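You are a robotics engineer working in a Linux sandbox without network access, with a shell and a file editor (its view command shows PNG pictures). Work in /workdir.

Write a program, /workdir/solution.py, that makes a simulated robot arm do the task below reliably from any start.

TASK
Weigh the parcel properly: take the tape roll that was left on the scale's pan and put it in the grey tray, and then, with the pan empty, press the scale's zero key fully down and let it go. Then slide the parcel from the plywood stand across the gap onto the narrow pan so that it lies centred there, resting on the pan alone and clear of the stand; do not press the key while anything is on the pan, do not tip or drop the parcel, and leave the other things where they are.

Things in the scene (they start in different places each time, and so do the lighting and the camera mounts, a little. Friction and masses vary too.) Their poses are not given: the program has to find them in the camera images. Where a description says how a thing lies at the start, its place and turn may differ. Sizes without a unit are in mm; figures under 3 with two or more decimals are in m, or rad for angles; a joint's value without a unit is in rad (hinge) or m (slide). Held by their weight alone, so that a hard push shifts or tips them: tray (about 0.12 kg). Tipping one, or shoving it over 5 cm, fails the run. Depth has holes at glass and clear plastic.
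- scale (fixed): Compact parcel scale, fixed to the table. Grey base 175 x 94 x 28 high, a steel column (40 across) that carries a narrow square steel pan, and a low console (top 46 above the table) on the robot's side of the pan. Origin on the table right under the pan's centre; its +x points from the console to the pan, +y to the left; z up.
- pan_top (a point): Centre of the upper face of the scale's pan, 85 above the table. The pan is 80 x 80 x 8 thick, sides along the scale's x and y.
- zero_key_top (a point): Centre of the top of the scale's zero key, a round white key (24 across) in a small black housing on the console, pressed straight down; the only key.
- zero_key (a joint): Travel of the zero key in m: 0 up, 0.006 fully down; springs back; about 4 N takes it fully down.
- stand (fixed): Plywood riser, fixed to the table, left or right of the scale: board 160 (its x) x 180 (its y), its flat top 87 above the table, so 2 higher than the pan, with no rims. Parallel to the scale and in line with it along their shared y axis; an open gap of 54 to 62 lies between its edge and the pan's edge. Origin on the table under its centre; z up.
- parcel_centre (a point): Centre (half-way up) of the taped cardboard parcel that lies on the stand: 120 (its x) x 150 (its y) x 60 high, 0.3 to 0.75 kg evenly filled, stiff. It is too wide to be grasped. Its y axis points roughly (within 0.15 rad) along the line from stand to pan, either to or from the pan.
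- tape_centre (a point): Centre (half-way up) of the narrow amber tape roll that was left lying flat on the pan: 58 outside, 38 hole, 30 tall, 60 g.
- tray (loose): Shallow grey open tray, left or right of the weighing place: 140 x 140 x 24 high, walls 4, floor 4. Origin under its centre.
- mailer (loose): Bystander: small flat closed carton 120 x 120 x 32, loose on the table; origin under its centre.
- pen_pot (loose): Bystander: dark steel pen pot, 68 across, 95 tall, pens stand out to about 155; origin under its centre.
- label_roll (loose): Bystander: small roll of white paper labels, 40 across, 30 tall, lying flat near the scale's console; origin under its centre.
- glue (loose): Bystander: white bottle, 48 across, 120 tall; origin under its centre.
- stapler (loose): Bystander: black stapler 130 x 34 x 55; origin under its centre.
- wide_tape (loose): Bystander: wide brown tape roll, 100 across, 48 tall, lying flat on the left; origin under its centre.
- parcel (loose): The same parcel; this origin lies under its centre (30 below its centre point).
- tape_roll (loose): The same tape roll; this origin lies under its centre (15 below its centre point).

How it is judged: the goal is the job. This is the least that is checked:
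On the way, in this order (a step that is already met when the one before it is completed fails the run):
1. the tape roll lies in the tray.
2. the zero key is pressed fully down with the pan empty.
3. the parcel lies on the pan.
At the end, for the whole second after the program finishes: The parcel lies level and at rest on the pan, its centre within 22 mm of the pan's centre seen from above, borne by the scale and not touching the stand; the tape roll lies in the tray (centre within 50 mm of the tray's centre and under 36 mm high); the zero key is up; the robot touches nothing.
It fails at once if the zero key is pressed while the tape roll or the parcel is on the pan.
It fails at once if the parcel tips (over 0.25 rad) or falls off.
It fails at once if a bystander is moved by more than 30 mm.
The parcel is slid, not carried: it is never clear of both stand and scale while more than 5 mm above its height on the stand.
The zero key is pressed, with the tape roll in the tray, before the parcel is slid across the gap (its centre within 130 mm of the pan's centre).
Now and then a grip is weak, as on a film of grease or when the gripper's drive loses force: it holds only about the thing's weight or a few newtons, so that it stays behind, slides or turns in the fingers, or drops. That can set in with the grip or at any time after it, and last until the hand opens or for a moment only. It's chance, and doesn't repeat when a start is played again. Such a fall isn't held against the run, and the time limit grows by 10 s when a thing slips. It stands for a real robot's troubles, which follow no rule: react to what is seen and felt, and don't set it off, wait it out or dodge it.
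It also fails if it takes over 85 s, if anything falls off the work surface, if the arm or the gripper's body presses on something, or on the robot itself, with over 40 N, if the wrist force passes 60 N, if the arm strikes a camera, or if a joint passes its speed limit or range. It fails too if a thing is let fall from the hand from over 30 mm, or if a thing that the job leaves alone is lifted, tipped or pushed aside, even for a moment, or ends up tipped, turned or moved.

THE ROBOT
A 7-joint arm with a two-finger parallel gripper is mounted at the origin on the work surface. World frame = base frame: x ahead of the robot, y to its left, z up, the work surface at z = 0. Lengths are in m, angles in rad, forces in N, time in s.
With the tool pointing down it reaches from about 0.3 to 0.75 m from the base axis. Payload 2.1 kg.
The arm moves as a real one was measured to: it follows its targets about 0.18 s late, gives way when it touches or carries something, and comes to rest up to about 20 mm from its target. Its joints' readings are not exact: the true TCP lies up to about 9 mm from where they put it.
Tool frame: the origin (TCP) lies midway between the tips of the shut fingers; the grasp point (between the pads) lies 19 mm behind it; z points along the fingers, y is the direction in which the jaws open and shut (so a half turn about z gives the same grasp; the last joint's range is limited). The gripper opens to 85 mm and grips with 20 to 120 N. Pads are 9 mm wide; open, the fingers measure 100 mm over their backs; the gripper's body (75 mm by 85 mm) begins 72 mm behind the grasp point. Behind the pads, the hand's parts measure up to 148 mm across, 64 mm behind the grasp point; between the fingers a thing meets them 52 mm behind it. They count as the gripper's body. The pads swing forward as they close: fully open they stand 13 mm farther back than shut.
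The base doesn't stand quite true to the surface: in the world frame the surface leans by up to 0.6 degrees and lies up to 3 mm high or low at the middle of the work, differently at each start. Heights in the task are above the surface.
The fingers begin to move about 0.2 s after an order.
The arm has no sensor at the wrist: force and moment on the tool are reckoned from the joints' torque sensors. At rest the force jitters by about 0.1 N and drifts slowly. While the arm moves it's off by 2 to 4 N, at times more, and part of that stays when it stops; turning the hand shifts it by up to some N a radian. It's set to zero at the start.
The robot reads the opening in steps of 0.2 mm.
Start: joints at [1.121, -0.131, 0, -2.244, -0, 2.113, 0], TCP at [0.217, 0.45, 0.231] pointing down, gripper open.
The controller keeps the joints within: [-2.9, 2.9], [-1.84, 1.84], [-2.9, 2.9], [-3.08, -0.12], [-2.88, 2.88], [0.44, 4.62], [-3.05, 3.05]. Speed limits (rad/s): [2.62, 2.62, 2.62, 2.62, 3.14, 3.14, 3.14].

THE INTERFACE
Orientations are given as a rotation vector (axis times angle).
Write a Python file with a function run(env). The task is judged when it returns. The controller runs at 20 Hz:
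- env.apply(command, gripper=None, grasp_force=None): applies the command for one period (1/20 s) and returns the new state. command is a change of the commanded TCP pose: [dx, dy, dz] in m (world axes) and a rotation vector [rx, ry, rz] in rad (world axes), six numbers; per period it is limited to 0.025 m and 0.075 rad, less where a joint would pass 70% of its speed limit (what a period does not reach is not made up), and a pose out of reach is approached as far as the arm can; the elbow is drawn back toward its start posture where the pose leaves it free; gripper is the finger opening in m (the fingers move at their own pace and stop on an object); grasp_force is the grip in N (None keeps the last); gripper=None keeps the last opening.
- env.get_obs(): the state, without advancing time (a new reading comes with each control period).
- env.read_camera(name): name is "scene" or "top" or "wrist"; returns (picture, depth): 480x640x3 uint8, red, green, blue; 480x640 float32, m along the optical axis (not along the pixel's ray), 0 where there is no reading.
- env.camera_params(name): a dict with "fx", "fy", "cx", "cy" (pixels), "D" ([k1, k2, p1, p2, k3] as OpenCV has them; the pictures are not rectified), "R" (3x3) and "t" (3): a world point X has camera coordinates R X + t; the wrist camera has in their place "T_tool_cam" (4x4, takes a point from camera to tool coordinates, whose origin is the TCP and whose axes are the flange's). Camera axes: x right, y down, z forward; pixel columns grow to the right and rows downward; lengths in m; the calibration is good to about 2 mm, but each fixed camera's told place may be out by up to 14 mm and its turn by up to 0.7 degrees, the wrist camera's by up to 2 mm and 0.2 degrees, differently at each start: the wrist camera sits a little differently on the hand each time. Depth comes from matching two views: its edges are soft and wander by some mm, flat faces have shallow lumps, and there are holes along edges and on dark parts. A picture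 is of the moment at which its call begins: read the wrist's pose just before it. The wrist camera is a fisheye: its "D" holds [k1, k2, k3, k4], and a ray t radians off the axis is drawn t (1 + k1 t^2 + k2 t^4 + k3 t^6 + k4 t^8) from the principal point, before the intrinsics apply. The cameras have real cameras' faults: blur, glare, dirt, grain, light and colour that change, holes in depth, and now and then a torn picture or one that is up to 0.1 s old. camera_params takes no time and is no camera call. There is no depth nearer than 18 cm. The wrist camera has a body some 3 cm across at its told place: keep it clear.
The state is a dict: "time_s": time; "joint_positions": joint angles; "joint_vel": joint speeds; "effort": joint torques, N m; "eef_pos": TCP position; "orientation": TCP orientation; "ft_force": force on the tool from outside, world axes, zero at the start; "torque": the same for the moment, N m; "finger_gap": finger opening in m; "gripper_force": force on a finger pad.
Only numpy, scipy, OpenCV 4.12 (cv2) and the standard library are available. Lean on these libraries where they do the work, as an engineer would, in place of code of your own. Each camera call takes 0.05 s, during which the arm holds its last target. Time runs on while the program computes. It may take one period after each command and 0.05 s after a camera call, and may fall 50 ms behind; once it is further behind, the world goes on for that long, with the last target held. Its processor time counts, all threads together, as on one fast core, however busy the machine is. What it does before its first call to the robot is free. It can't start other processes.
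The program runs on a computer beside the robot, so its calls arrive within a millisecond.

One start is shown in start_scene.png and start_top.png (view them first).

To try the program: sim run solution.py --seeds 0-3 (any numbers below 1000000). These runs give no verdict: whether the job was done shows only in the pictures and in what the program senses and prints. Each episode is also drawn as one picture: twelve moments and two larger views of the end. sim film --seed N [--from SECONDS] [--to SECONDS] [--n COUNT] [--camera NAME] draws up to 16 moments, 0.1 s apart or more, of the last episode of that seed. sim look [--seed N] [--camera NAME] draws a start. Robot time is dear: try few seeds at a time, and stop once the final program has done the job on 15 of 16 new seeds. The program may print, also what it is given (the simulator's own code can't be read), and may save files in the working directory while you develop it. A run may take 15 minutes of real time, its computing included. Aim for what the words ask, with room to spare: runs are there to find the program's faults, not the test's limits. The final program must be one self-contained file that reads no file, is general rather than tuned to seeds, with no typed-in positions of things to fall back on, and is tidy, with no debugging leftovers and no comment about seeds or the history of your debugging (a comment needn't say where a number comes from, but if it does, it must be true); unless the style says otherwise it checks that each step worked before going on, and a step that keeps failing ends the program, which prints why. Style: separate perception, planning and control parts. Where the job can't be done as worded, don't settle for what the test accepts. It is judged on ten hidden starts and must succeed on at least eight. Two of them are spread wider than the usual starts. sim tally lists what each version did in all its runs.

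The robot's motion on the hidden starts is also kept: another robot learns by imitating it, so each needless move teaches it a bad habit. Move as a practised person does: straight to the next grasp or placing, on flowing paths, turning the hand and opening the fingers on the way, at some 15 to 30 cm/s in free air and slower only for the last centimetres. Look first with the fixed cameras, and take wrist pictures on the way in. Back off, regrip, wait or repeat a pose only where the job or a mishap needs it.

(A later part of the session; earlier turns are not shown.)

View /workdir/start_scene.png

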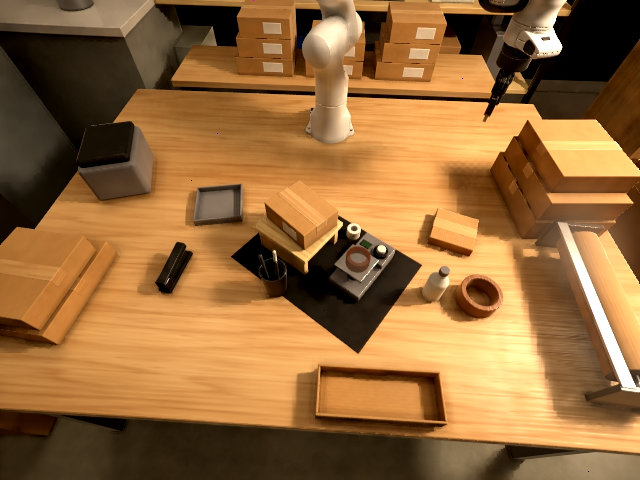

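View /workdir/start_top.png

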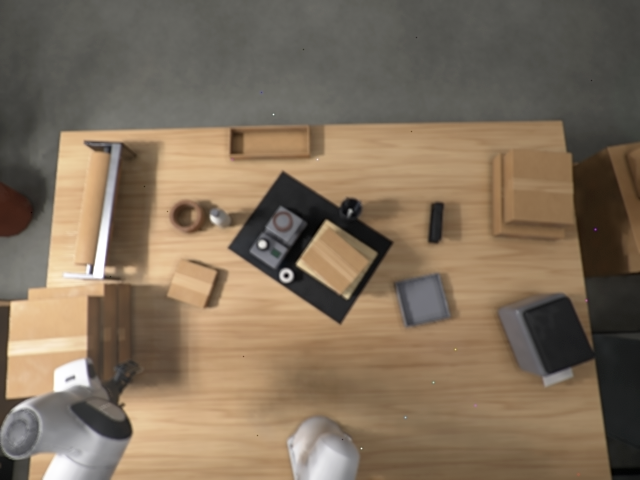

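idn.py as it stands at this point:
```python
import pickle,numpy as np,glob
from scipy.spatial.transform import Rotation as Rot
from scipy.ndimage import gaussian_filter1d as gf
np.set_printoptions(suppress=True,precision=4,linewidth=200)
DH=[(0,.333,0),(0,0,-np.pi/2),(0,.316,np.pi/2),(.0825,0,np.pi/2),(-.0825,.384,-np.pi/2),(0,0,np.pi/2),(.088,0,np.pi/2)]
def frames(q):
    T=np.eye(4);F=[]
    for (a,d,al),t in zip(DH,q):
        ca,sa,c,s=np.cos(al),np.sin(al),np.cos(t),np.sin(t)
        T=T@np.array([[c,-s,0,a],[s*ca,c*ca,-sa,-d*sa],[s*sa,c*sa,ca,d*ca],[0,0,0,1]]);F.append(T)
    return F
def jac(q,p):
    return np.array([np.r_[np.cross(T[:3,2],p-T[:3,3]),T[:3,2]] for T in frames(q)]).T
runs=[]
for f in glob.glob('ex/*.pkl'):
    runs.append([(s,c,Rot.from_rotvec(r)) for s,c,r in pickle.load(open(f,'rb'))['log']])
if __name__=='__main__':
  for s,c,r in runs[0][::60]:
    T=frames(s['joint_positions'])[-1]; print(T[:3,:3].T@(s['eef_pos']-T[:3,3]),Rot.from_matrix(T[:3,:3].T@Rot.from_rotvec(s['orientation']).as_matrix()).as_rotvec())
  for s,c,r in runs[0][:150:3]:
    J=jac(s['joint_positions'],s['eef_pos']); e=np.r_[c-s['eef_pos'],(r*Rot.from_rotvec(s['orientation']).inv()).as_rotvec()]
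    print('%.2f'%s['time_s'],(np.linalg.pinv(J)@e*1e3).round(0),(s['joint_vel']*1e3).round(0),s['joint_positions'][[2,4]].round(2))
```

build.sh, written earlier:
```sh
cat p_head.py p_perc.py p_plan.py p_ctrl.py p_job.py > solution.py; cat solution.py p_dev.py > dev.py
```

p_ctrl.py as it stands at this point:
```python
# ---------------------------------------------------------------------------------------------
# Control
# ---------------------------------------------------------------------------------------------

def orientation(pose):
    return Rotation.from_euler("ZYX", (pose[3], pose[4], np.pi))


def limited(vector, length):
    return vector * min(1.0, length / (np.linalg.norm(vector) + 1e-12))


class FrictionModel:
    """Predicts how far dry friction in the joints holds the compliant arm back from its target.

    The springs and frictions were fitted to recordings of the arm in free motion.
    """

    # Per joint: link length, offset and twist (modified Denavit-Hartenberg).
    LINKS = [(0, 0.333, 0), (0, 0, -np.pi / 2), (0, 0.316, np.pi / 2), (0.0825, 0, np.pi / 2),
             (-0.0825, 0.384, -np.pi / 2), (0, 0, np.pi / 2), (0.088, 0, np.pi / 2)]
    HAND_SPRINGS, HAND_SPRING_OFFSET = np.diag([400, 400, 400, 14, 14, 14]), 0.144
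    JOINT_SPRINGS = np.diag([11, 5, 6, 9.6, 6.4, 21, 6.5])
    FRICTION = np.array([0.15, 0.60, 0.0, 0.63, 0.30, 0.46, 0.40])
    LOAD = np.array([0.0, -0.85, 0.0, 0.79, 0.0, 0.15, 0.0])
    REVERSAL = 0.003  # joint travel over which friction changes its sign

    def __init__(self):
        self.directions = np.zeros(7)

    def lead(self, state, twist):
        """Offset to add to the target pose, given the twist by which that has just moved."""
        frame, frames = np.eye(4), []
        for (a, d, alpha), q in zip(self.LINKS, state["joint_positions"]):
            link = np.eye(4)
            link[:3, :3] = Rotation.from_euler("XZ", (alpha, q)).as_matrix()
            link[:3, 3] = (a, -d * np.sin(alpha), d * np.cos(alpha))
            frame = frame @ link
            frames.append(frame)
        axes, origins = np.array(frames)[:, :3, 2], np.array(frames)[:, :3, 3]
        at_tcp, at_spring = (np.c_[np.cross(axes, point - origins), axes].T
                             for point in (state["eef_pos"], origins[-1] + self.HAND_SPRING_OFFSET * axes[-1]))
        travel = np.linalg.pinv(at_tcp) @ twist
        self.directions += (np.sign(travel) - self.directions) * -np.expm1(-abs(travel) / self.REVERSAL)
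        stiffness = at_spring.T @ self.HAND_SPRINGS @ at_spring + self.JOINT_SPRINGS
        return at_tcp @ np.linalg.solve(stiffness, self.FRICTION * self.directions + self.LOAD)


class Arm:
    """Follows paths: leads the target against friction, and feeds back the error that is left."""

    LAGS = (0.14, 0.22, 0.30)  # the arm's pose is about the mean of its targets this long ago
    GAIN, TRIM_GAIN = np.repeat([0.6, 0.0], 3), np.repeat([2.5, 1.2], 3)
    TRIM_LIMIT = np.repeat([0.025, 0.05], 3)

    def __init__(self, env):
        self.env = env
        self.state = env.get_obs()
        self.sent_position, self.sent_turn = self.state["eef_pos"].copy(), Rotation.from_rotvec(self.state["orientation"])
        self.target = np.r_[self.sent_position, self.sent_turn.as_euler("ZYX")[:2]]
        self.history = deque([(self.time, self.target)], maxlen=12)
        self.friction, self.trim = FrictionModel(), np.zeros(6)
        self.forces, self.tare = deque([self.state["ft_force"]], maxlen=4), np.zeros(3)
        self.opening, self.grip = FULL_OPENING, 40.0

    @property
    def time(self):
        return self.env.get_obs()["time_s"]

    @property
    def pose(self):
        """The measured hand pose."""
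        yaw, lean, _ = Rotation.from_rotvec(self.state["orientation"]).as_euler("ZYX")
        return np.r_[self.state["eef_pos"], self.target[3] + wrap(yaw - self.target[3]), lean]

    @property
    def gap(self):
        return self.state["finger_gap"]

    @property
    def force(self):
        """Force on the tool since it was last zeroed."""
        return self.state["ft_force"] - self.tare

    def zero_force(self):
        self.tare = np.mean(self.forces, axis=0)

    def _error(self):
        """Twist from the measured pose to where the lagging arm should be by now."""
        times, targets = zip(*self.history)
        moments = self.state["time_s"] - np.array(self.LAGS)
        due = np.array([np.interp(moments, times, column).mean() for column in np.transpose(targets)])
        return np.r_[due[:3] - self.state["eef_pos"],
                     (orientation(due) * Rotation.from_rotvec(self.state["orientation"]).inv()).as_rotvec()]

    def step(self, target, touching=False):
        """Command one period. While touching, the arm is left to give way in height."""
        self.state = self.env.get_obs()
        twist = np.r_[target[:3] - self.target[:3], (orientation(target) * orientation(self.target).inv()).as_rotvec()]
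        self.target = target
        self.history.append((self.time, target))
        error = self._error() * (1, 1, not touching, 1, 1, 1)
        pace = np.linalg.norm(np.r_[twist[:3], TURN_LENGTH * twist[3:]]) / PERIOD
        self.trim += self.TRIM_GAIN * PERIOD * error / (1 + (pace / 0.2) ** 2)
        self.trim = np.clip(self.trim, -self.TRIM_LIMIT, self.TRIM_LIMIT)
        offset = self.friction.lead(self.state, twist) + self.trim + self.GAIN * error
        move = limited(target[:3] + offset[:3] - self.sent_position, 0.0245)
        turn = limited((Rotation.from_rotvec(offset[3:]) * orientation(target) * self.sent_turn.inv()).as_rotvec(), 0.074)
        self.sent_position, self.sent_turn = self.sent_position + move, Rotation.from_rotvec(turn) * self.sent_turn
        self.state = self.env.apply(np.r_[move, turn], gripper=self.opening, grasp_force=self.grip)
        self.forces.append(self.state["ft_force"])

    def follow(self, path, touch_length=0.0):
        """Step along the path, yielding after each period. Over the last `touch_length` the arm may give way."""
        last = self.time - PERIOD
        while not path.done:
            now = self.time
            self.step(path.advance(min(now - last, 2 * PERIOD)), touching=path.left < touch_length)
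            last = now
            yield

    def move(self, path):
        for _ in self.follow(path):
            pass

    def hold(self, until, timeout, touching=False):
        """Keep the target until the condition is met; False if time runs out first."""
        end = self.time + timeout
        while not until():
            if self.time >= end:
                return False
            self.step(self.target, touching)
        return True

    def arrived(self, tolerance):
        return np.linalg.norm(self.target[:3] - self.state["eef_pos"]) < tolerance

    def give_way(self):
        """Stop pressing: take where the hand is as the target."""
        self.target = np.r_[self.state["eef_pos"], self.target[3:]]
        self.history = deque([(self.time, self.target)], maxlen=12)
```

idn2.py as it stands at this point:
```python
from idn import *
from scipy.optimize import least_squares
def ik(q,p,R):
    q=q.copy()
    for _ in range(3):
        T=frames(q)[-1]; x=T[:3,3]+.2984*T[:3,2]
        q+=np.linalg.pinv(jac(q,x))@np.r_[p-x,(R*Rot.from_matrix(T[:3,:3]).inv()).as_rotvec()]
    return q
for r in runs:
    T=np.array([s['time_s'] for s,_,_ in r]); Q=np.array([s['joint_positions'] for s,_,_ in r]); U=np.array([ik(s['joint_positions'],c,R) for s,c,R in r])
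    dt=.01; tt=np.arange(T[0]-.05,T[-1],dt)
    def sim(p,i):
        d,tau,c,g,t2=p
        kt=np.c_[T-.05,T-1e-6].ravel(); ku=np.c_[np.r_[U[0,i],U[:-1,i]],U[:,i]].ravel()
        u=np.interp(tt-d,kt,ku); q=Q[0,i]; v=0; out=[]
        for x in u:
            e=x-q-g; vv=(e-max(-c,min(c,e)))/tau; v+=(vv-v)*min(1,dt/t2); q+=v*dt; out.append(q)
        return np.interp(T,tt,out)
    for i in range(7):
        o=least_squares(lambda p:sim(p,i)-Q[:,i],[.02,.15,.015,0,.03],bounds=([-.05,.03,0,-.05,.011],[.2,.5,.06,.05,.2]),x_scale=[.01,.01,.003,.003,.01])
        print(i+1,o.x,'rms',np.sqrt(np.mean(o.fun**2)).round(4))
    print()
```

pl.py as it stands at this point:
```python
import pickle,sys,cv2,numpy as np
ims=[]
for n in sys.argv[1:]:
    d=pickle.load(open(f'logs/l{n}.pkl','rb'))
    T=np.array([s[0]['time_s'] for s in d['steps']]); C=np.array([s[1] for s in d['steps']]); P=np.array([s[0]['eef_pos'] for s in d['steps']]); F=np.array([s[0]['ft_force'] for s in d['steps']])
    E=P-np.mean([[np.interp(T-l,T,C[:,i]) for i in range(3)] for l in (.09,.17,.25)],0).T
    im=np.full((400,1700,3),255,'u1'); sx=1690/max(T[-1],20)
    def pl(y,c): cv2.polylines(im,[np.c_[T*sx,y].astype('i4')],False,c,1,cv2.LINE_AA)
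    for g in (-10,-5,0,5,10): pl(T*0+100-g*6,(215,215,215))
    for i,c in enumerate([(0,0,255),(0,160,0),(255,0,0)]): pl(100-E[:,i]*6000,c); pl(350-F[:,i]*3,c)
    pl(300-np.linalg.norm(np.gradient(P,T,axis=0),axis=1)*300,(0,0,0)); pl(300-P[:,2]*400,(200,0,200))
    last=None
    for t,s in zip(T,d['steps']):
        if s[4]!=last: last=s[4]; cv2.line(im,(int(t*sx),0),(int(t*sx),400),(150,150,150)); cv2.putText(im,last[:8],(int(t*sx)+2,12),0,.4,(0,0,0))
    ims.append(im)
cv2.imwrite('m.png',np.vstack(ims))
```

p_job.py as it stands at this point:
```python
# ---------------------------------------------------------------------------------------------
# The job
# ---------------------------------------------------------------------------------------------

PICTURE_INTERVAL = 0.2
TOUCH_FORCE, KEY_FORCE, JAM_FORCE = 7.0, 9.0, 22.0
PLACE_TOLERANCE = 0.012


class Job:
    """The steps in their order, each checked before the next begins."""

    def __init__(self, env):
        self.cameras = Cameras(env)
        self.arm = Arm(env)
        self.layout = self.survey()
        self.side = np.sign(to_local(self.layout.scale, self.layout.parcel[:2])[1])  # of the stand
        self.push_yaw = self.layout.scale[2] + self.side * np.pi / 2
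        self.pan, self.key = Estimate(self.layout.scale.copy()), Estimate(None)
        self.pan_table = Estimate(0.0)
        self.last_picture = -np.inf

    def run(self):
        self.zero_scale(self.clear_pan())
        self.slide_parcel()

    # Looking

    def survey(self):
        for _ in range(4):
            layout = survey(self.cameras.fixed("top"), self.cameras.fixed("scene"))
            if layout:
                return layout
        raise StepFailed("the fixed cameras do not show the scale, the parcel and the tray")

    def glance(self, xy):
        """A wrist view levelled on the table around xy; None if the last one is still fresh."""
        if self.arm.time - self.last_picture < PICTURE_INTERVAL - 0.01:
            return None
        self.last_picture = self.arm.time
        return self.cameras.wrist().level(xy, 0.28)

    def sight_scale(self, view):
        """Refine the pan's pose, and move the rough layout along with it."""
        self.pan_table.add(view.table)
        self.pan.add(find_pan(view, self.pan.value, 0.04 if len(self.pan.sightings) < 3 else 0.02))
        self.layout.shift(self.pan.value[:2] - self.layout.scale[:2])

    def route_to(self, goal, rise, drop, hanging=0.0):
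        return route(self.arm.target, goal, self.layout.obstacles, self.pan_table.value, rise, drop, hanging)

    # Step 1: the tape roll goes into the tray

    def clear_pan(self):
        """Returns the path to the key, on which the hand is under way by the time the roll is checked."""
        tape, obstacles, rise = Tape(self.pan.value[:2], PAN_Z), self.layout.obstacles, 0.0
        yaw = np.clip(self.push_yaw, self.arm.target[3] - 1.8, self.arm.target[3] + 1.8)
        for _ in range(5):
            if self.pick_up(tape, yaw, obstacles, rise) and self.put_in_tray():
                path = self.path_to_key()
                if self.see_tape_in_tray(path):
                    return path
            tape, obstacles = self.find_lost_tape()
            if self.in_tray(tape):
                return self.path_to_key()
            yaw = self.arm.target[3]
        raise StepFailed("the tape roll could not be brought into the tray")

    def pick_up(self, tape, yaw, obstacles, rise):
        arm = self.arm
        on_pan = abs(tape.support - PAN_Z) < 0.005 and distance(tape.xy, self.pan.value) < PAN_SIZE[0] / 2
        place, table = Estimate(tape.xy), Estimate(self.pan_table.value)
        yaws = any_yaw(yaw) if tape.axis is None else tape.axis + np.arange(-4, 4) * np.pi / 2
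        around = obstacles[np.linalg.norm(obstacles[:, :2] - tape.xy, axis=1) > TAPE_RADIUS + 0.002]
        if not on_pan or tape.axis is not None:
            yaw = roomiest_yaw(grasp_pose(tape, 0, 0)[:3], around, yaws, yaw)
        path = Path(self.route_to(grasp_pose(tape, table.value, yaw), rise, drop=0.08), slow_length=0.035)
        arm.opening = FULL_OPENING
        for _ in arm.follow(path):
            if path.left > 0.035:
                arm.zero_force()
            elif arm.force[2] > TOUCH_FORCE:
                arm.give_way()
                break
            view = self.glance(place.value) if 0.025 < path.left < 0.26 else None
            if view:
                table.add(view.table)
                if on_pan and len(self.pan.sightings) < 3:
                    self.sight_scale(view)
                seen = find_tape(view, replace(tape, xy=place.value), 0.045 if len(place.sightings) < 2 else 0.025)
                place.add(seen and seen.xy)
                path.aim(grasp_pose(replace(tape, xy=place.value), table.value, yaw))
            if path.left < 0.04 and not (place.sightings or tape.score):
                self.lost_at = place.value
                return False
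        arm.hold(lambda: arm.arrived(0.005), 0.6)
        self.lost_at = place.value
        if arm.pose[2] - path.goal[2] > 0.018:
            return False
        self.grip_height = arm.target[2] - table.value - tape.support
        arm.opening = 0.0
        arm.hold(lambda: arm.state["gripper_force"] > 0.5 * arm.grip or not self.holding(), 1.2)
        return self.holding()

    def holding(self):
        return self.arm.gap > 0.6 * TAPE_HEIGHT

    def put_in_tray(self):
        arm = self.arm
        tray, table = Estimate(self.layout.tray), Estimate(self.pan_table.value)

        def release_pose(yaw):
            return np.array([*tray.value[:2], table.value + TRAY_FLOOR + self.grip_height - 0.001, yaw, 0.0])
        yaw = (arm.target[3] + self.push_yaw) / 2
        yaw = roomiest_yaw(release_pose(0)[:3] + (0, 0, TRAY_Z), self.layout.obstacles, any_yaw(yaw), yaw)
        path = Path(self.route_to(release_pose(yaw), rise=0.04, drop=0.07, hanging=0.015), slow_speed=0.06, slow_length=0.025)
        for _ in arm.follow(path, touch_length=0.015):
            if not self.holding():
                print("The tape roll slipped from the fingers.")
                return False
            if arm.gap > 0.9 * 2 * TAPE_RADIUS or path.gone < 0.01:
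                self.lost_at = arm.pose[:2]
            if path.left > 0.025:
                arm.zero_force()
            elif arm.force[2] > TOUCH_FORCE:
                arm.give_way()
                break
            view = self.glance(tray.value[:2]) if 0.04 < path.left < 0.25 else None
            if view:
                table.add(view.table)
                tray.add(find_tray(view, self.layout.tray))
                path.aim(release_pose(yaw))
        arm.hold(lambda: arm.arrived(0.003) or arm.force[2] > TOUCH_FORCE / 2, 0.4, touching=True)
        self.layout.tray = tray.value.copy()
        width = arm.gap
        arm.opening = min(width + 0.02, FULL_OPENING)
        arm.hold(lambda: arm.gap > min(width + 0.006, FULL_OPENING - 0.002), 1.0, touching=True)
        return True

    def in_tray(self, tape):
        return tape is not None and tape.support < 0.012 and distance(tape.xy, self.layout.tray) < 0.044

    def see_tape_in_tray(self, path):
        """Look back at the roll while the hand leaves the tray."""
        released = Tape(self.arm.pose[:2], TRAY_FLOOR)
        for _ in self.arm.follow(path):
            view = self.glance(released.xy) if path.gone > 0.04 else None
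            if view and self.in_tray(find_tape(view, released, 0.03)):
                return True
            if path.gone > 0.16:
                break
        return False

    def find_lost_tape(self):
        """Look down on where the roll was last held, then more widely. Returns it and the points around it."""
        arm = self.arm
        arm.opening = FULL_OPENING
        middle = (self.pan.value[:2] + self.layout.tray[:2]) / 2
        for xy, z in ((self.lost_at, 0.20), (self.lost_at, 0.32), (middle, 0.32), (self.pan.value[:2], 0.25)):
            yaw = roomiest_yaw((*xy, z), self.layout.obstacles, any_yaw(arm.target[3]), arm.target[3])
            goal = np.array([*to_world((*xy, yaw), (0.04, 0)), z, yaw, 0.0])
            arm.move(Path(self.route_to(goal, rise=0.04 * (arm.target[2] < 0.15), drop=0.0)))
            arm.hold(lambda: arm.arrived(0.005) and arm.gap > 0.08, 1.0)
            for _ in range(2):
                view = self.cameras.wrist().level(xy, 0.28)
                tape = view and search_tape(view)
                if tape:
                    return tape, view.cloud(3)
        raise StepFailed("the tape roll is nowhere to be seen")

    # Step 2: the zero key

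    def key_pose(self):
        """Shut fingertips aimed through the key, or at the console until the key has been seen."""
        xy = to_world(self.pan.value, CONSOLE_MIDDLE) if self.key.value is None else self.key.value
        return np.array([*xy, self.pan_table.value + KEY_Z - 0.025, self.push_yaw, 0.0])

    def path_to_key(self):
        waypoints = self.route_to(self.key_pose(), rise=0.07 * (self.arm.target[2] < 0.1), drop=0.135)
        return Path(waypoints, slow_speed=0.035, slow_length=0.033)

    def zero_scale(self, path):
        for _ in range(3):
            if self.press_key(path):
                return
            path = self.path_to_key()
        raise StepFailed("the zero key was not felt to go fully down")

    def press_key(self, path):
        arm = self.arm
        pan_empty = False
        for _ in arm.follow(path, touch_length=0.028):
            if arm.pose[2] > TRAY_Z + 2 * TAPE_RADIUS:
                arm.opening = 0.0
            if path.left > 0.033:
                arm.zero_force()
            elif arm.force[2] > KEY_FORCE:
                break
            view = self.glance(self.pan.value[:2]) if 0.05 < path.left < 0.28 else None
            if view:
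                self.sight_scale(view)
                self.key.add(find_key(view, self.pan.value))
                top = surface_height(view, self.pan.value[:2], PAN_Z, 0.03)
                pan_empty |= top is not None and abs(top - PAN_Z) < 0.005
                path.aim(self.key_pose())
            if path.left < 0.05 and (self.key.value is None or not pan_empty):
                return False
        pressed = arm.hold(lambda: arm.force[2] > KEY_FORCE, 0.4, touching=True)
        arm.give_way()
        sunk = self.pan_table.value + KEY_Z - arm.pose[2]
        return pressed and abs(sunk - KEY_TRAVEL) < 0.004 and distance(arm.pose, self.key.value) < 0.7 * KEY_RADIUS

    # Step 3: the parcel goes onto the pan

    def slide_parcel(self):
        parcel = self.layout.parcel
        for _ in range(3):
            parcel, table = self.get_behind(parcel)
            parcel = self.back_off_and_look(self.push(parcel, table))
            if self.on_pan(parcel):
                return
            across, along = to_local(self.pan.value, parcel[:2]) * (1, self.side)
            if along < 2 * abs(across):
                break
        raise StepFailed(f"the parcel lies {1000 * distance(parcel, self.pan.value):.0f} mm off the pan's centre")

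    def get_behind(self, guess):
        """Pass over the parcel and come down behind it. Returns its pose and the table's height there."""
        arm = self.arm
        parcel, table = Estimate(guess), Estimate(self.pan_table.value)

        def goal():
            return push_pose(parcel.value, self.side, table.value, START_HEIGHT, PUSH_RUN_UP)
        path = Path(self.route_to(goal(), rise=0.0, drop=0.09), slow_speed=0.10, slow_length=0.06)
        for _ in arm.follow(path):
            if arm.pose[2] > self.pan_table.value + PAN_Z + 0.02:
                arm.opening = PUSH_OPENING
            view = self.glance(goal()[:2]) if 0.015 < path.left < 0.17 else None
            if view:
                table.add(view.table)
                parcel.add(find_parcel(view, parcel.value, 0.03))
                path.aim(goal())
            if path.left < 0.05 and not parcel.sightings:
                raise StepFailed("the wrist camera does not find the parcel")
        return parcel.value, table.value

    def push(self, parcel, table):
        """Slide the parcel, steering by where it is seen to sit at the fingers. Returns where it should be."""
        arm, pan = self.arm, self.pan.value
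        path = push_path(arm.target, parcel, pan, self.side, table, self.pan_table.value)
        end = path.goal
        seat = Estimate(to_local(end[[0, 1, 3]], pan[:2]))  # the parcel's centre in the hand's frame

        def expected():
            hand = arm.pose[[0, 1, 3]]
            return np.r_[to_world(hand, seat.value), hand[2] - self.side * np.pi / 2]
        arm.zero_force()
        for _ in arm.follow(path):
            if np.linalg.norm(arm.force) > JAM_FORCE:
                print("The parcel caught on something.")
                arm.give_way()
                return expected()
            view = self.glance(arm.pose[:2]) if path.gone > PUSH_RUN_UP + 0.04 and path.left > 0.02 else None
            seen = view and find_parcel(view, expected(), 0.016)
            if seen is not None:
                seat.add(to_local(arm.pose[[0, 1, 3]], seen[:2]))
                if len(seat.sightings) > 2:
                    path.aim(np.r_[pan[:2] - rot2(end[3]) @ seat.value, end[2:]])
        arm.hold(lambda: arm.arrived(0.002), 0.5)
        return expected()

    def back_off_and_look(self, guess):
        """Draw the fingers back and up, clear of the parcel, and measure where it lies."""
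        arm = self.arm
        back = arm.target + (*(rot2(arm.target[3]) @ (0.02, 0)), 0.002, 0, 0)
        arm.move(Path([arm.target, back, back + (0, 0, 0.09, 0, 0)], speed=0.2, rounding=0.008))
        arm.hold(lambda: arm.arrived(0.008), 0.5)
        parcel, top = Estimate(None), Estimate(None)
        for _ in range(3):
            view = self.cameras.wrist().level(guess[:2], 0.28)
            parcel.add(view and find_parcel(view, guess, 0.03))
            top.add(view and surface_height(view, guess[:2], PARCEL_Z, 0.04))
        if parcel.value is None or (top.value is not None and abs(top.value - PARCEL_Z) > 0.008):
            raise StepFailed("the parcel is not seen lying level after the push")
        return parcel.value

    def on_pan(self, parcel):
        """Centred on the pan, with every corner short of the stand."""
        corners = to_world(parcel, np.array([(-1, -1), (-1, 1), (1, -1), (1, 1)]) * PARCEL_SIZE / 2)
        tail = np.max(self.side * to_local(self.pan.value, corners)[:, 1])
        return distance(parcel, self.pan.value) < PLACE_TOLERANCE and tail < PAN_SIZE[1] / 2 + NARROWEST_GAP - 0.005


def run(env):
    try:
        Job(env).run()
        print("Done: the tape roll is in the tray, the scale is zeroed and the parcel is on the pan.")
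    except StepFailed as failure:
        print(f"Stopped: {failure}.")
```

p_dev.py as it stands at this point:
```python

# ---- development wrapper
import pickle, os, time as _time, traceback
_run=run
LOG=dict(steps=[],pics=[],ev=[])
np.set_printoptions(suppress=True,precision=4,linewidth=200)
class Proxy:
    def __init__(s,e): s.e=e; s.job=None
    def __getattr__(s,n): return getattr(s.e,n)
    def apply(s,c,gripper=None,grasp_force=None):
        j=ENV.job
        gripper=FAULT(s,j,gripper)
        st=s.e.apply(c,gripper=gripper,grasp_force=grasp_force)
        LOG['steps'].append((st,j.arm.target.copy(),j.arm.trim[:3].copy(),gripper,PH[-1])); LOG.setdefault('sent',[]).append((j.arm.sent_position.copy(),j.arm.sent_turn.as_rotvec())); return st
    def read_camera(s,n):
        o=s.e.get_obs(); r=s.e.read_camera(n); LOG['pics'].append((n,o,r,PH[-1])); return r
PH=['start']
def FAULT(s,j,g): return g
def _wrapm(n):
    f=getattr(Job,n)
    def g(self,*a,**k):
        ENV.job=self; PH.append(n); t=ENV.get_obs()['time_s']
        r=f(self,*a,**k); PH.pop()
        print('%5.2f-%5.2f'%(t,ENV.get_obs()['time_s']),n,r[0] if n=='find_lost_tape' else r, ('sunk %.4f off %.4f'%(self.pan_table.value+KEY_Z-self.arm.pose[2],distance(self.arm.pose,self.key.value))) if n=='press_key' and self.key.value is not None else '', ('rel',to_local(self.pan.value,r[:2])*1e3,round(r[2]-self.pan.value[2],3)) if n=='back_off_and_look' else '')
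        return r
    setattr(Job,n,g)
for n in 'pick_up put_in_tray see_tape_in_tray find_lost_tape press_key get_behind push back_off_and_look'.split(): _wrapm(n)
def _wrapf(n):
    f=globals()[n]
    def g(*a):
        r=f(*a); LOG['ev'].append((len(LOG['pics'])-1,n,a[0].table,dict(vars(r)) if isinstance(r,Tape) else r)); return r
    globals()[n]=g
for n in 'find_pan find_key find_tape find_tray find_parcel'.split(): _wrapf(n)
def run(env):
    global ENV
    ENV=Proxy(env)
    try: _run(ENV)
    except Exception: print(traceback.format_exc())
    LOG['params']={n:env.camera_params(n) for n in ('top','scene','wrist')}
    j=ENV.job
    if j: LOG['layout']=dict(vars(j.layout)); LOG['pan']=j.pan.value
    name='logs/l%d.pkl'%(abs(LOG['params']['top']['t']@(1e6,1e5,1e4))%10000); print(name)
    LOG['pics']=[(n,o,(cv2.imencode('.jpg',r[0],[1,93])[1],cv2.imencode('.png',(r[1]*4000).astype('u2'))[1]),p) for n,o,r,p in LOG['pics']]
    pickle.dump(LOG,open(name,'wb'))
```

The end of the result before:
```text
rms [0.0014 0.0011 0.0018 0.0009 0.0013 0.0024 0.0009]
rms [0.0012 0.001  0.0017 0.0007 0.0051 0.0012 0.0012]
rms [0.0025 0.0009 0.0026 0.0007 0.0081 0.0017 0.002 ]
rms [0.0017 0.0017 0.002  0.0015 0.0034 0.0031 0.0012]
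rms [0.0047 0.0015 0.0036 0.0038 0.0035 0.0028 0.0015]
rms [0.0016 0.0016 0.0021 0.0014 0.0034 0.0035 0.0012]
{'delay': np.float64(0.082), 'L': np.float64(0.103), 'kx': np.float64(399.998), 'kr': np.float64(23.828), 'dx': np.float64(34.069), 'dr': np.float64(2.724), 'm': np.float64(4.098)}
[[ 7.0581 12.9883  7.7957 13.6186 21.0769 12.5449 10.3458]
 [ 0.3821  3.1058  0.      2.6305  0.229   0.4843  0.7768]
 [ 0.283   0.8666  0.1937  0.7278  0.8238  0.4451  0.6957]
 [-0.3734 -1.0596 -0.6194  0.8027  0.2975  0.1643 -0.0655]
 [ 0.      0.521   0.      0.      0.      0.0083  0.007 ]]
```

```bash
cd /workdir; python3 - <<'E'
s=open('p_ctrl.py').read()
a=s.index("    HAND_SPRINGS, HAND"); b=s.index("    REVERSAL")
s=s[:a]+'''    HAND_SPRINGS, HAND_SPRING_OFFSET = np.diag([400, 400, 400, 24, 24, 24]), 0.103
    JOINT_SPRINGS = np.diag([7, 13, 8, 13.6, 21, 12.5, 10])
    FRICTION = 0.9 * np.array([0.2, 0.87, 0.1, 0.73, 0.7, 0.45, 0.6])  # too much would overshoot
    LOAD = np.array([0.0, -1.06, 0.0, 0.8, 0.0, 0.16, 0.0])
'''+s[b:]
s=s.replace('''    TRIM_LIMIT =''','''    INERTIA = 0.01  # lead per unit of acceleration, in s^2
    TRIM_LIMIT =''')
a=s.index("    def _error"); b=s.index("        return np.r_[due[:3]")
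s=s[:a]+'''    def _targets(self, ages):
        times, targets = zip(*self.history)
        return np.array([np.interp(times[-1] - np.array(ages), times, column) for column in np.transpose(targets)]).T

    def _error(self):
        """Twist from the measured pose to where the lagging arm should be by now."""
        due = self._targets(self.LAGS).mean(0)
'''+s[b:]
s=s.replace('''        move = limited''','''        offset[:3] += self.INERTIA * limited((1, -2, 1) @ self._targets((0, 0.1, 0.2))[:, :3] / 0.1 ** 2, 2 * ACCELERATION)
        move = limited''')
open('p_ctrl.py','w').write(s)
E
cat > off.py <<'E'
from idn import jac,frames,Rot,np,pickle
exec(open('idn2.py').read().split('for r in runs')[0])
exec(''.join(open(f).read() for f in ('p_head.py','p_plan.py','p_ctrl.py')))
p=np.load('fit.npy'); d,L,kx,kr,dx,dr,m=p[:7]; kq,dq,f,g,iq=p[7:42].reshape(5,7); iq=np.maximum(iq,.02)
class Plant:
    def __init__(s,st,fs):
        s.q=st['joint_positions'].copy(); s.v=np.zeros(7); s.u=s.q.copy(); s.t=0; s.H=[(-1,s.u),(0,s.u)]; s.fs=fs; s.obs(); s.cp=s.s['eef_pos']; s.cR=Rot.from_rotvec(s.s['orientation'])
    def obs(s):
        T=frames(s.q)[-1]; s.s=dict(time_s=s.t,joint_positions=s.q.copy(),eef_pos=T[:3,3]+.2984*T[:3,2],orientation=Rot.from_matrix(T[:3,:3]).as_rotvec(),ft_force=np.zeros(3))
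    def get_obs(s): return s.s
    def apply(s,c,**k):
        s.cp=s.cp+c[:3]; s.cR=Rot.from_rotvec(c[3:])*s.cR; s.u=ik(s.u,s.cp,s.cR); s.H=s.H[-6:]+[(s.t+.05,s.u)]
        T=frames(s.q)[-1]; J=jac(s.q,T[:3,3]+L*T[:3,2]); J0=jac(s.q,T[:3,3])[:3]
        K=J.T@np.diag([kx]*3+[kr]*3)@J+np.diag(kq); D=J.T@np.diag([dx]*3+[dr]*3)@J+np.diag(dq+.2); M=m*J0.T@J0+np.diag(iq)
        ts=[h[0] for h in s.H]; us=np.array([h[1] for h in s.H]); h=.01
        for _ in range(5):
            s.t+=h; u=np.array([np.interp(s.t-d,ts,us[:,i]) for i in range(7)]); A=M+h*D; b=M@s.v+h*(K@(u-s.q)-g*s.fs); v=s.v
            for _ in range(4):
                v=np.linalg.solve(A+np.diag(h*f*s.fs/np.maximum(abs(v),.001)),b)
            s.v=v; s.q=s.q+h*v
        s.obs(); return s.s
logs=[pickle.load(open(f'logs/l{n}.pkl','rb'))['steps'] for n in (300,7951)]
def trial(gain,ki,inertia,lags):
    Arm.GAIN=np.repeat([gain,0],3); Arm.TRIM_GAIN=np.repeat([ki,1.2],3); Arm.INERTIA=inertia; Arm.LAGS=lags; out=[]
    for st,fs in zip(logs,(1.2,.85)):
        pl=Plant(st[0][0],fs); a=Arm(pl); T=np.array([s[0]['time_s'] for s in st]); C=np.array([s[1] for s in st]); E=[];W=[]
        for t in np.arange(T[0],T[-1],.05):
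            a.step(np.array([np.interp(t,T,c) for c in C.T])); a.state=pl.s
            a.history.append((pl.t,a.target)); E.append(a._error()[:3]); W.append(np.linalg.norm(a._targets((.1,.3))[0,:3]-a._targets((.1,.3))[1,:3])/.2<.11); a.history.pop()
        E=np.array(E)*1e3; out.append(np.r_[np.sqrt((E**2).sum(1).mean()),np.sqrt((E[W]**2).sum(1).mean()),abs(E[W]).max()])
    print(gain,ki,inertia,lags,np.round(out,1).ravel(),flush=True)
for a in [(.6,2.5,0,(.14,.22,.3)),(.2,2,0,(.14,.22,.3)),(.2,2,.01,(.14,.22,.3)),(.2,2,.01,(.16,.22,.28)),(.2,2,.006,(.18,.22,.26)),(.2,2,.01,(.14,.2,.26)),(.2,2,.01,(.18,.24,.3)),(0,2,.01,(.16,.22,.28)),(.4,2,.01,(.16,.22,.28)),(.2,1,.01,(.16,.22,.28)),(.2,3,.01,(.16,.22,.28)),(.2,2,.014,(.16,.22,.28))]: trial(*a)
E
OMP_NUM_THREADS=1 python3 off.py
```

```text
0.6 2.5 0 (0.14, 0.22, 0.3) [ 5.3  4.3 12.   4.   3.6  8. ]
0.2 2 0 (0.14, 0.22, 0.3) [ 5.9  4.2 11.1  4.5  3.6  8.7]
0.2 2 0.01 (0.14, 0.22, 0.3) [5.2 3.5 6.7 3.8 2.6 6.6]
0.2 2 0.01 (0.16, 0.22, 0.28) [5.3 3.5 6.6 3.8 2.6 6.4]
0.2 2 0.006 (0.18, 0.22, 0.26) [5.  3.4 6.5 3.4 2.4 6.7]
0.2 2 0.01 (0.14, 0.2, 0.26) [5.7 3.9 7.1 4.  3.  5.2]
0.2 2 0.01 (0.18, 0.24, 0.3) [6.1 3.9 9.2 5.1 3.  8.5]
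0 2 0.01 (0.16, 0.22, 0.28) [6.  4.2 8.2 4.3 3.1 7.4]
0.4 2 0.01 (0.16, 0.22, 0.28) [4.8 3.2 5.9 3.5 2.4 5.4]
0.2 1 0.01 (0.16, 0.22, 0.28) [5.2 3.3 6.7 3.8 2.6 5.7]
0.2 3 0.01 (0.16, 0.22, 0.28) [5.4 3.7 7.  3.8 2.6 6.8]
0.2 2 0.014 (0.16, 0.22, 0.28) [6.1 4.2 9.1 4.9 3.4 7.5]
```

```bash
cd /workdir; python3 - <<'E'
def sub(f,*pairs):
    s=open(f).read()
    for a,b in pairs:
        assert a in s,a
        s=s.replace(a,b)
    open(f,'w').write(s)
sub('p_ctrl.py',("(0.14, 0.22, 0.30)","(0.17, 0.22, 0.27)"),("[0.6, 0.0], 3), np.repeat([2.5, 1.2]","[0.35, 0.0], 3), np.repeat([1.8, 1.2]"),("INERTIA = 0.01 ","INERTIA = 0.007 "),
("self._error() * (1, 1, not touching, 1, 1, 1)","self._error()"),("PERIOD * error / (1","PERIOD * error * (1, 1, not touching, 1, 1, 1) / (1"),
("While touching, the arm is left to give way in height.","While touching, an error in height is not built up into a force."))
sub('p_job.py',
("Estimate(self.layout.scale.copy()), Estimate(None)\n        self.pan_table = Estimate(0.0)\n        self.last_picture = -np.inf","Estimate(self.layout.scale.copy()), Estimate(0.0)\n        self.key_offset = Estimate(None)  # from the pan's centre\n        self.last_picture = -np.inf\n        self.last_held = self.layout.scale[:2]  # where the tape roll was\n        self.grip_height = 0.0  # of the TCP above the roll's underside"),
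("self.pan, self.key =","self.pan, self.pan_table ="),("self.lost_at","self.last_held"),
('''"""Refine the pan's pose, and move the rough layout along with it."""''','''"""Refine the places of pan and key, and move the rough layout along with them."""'''),
("        self.pan.add(find_pan(view, self.pan.value, 0.04 if len(self.pan.sightings) < 3 else 0.02))\n","""        pan = find_pan(view, self.pan.value, 0.04 if len(self.pan.sightings) < 3 else 0.02)
        key = None if pan is None else find_key(view, pan)
        self.pan.add(pan)
        self.key_offset.add(None if key is None else key - pan[:2])
"""),
("if on_pan and len(self.pan.sightings) < 3:","if on_pan:"),
("        self.grip_height = arm.target[2] - table.value - tape.support\n",""),
("1.2)\n        return self.holding()","1.2)\n        self.grip_height = arm.pose[2] - table.value - tape.support\n        return self.holding()"),
("        for _ in arm.follow(path, touch_length=0.015):","        width = arm.gap\n        for _ in arm.follow(path, touch_length=0.008):"),
("if arm.gap > 0.9 * 2 * TAPE_RADIUS or path.gone < 0.01:","if arm.gap > width - 0.005:"),
("lambda: arm.arrived(0.003) or arm.force[2] > TOUCH_FORCE / 2, 0.4","lambda: arm.pose[2] < arm.target[2] + 0.002 or arm.force[2] > TOUCH_FORCE / 2, 0.4"),
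('''        xy = to_world(self.pan.value, CONSOLE_MIDDLE) if self.key.value is None else self.key.value
        return np.array([*xy, self.pan_table.value + KEY_Z - 0.025,''','''        pan, offset = self.pan.value, self.key_offset.value
        xy = to_world(pan, CONSOLE_MIDDLE) if offset is None else pan[:2] + offset
        return np.array([*xy, self.pan_table.value + KEY_Z - KEY_OVERREACH,'''),
("drop=0.135)\n        return Path(waypoints, slow_speed=0.035, slow_length=0.033)","\n                                  drop=KEY_OVERREACH + (0.13 if self.key_offset.value is None else 0.075))\n        return Path(waypoints, slow_speed=0.045, slow_length=KEY_OVERREACH + 0.014)"),("< 0.1), \n","< 0.1),\n"),
("touch_length=0.028","touch_length=KEY_OVERREACH + 0.002"),("if path.left > 0.033:","if path.left > KEY_OVERREACH + 0.002:"),
("                self.key.add(find_key(view, self.pan.value))\n",""),
("if 0.05 < path.left < 0.28","if 0.05 < path.left < 0.25"),
("(self.key.value is None or","(self.key_offset.value is None or"),("distance(arm.pose, self.key.value)","distance(arm.pose, path.goal)"),
("PLACE_TOLERANCE = 0.012\n","KEY_OVERREACH = 0.028  # the compliant arm must aim this far below the key's top to press it home\nPLACE_TOLERANCE = 0.012\n"),
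("        for _ in arm.follow(path):\n            if np.linalg.norm(arm.force)","        for _ in arm.follow(path, touch_length=path.left - PUSH_RUN_UP):\n            if np.linalg.norm(arm.force)"),
("arm.hold(lambda: arm.arrived(0.002), 0.5)","arm.hold(lambda: distance(arm.pose, arm.target) < 0.003, 0.5, touching=True)"),
)
sub('p_dev.py',("self.key.value))) if n=='press_key' and self.key.value is not None","self.key_pose()))) if n=='press_key'"))
E
cat > go.sh <<'E'
sim run ${2:-dev.py} --seeds $1 | tee out.txt | grep -v -e drawn -e printed | sed 's/(forces smoothed.*limit)//; s/np.float64//g'; python3 pl.py $(grep -o 'logs/l[0-9]*' out.txt | tr -dc '0-9\n' | head -4)
E
sh build.sh; sh go.sh 3-6
```

View /workdir/m.png

```text
seed 3: ran (19.82 s, 0.68 s of it while the program computed)
  peaks : {'wrist_N': 13.82, 'joint_speed': 0.3}
     0.64- 4.69 pick_up True  
     4.69- 8.24 put_in_tray True  
     8.24- 8.64 see_tape_in_tray True  
     8.64-11.89 press_key True sunk 0.0086 off 0.0011 
    11.89-14.39 get_behind (array([ 0.5524, -0.1893, -0.383 ]), (0.0008221283362102378))  
    14.39-17.29 push [ 0.6107 -0.014  -0.3159]  
    17.29-18.39 back_off_and_look [ 0.6107 -0.014  -0.3159]  ('rel', array([-2.9801, -1.028 ]), (0.001))
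    Done: the tape roll is in the tray, the scale is zeroed and the parcel is on the pan.
    logs/l8325.pkl
seed 4: ran (18.73 s, 0.58 s of it while the program computed)
  peaks : {'wrist_N': 11.68, 'joint_speed': 0.32}
     0.58- 4.93 pick_up True  
     4.93- 8.38 put_in_tray True  
     8.38- 8.78 see_tape_in_tray True  
     8.78-11.33 press_key True sunk 0.0059 off 0.0027 
    11.33-13.83 get_behind (array([ 0.6534, -0.1363, -0.25  ]), (0.004218610435679413))  
    13.83-16.28 push [ 0.7156  0.0317 -0.3733]  
    16.28-17.33 back_off_and_look [ 0.7167  0.0291 -0.3733]  ('rel', array([ 0.9994, -4.657 ]), (0.003))
    Done: the tape roll is in the tray, the scale is zeroed and the parcel is on the pan.
    logs/l1088.pkl
seed 5: ran (17.68 s, 0.58 s of it while the program computed)
  peaks : {'wrist_N': 14.66, 'joint_speed': 0.41}
     0.53- 4.08 pick_up True  
     4.08- 7.13 put_in_tray True  
     7.13- 7.53 see_tape_in_tray True  
     7.53-10.18 press_key True sunk 0.0046 off 0.0018 
    10.18-12.58 get_behind (array([0.5783, 0.24  , 0.083 ]), (0.00577652663480753))  
    12.58-15.18 push [0.5831 0.0402 0.1145]  
    15.18-16.23 back_off_and_look [0.5833 0.0382 0.1145]  ('rel', array([-1.1358,  0.7908]), (-0.003))
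    Done: the tape roll is in the tray, the scale is zeroed and the parcel is on the pan.
    logs/l5666.pkl
seed 6: ran (18.9 s, 0.4 s of it while the program computed)
  peaks : {'wrist_N': 16.53, 'joint_speed': 0.34}
     0.33- 4.38 pick_up True  
     4.38- 7.88 put_in_tray True  
     7.88- 8.28 see_tape_in_tray True  
     8.28-11.33 press_key True sunk 0.0089 off 0.0011 
    11.33-13.78 get_behind (array([ 0.5033,  0.0183, -0.017 ]), (0.009685106042036823))  
    13.78-16.38 push [ 0.5011 -0.1776  0.0992]  
    16.38-17.43 back_off_and_look [ 0.5013 -0.1796  0.0992]  ('rel', array([-2.0329,  0.2321]), (-0.001))
    Done: the tape roll is in the tray, the scale is zeroed and the parcel is on the pan.
    logs/l9381.pkl
4 run
```

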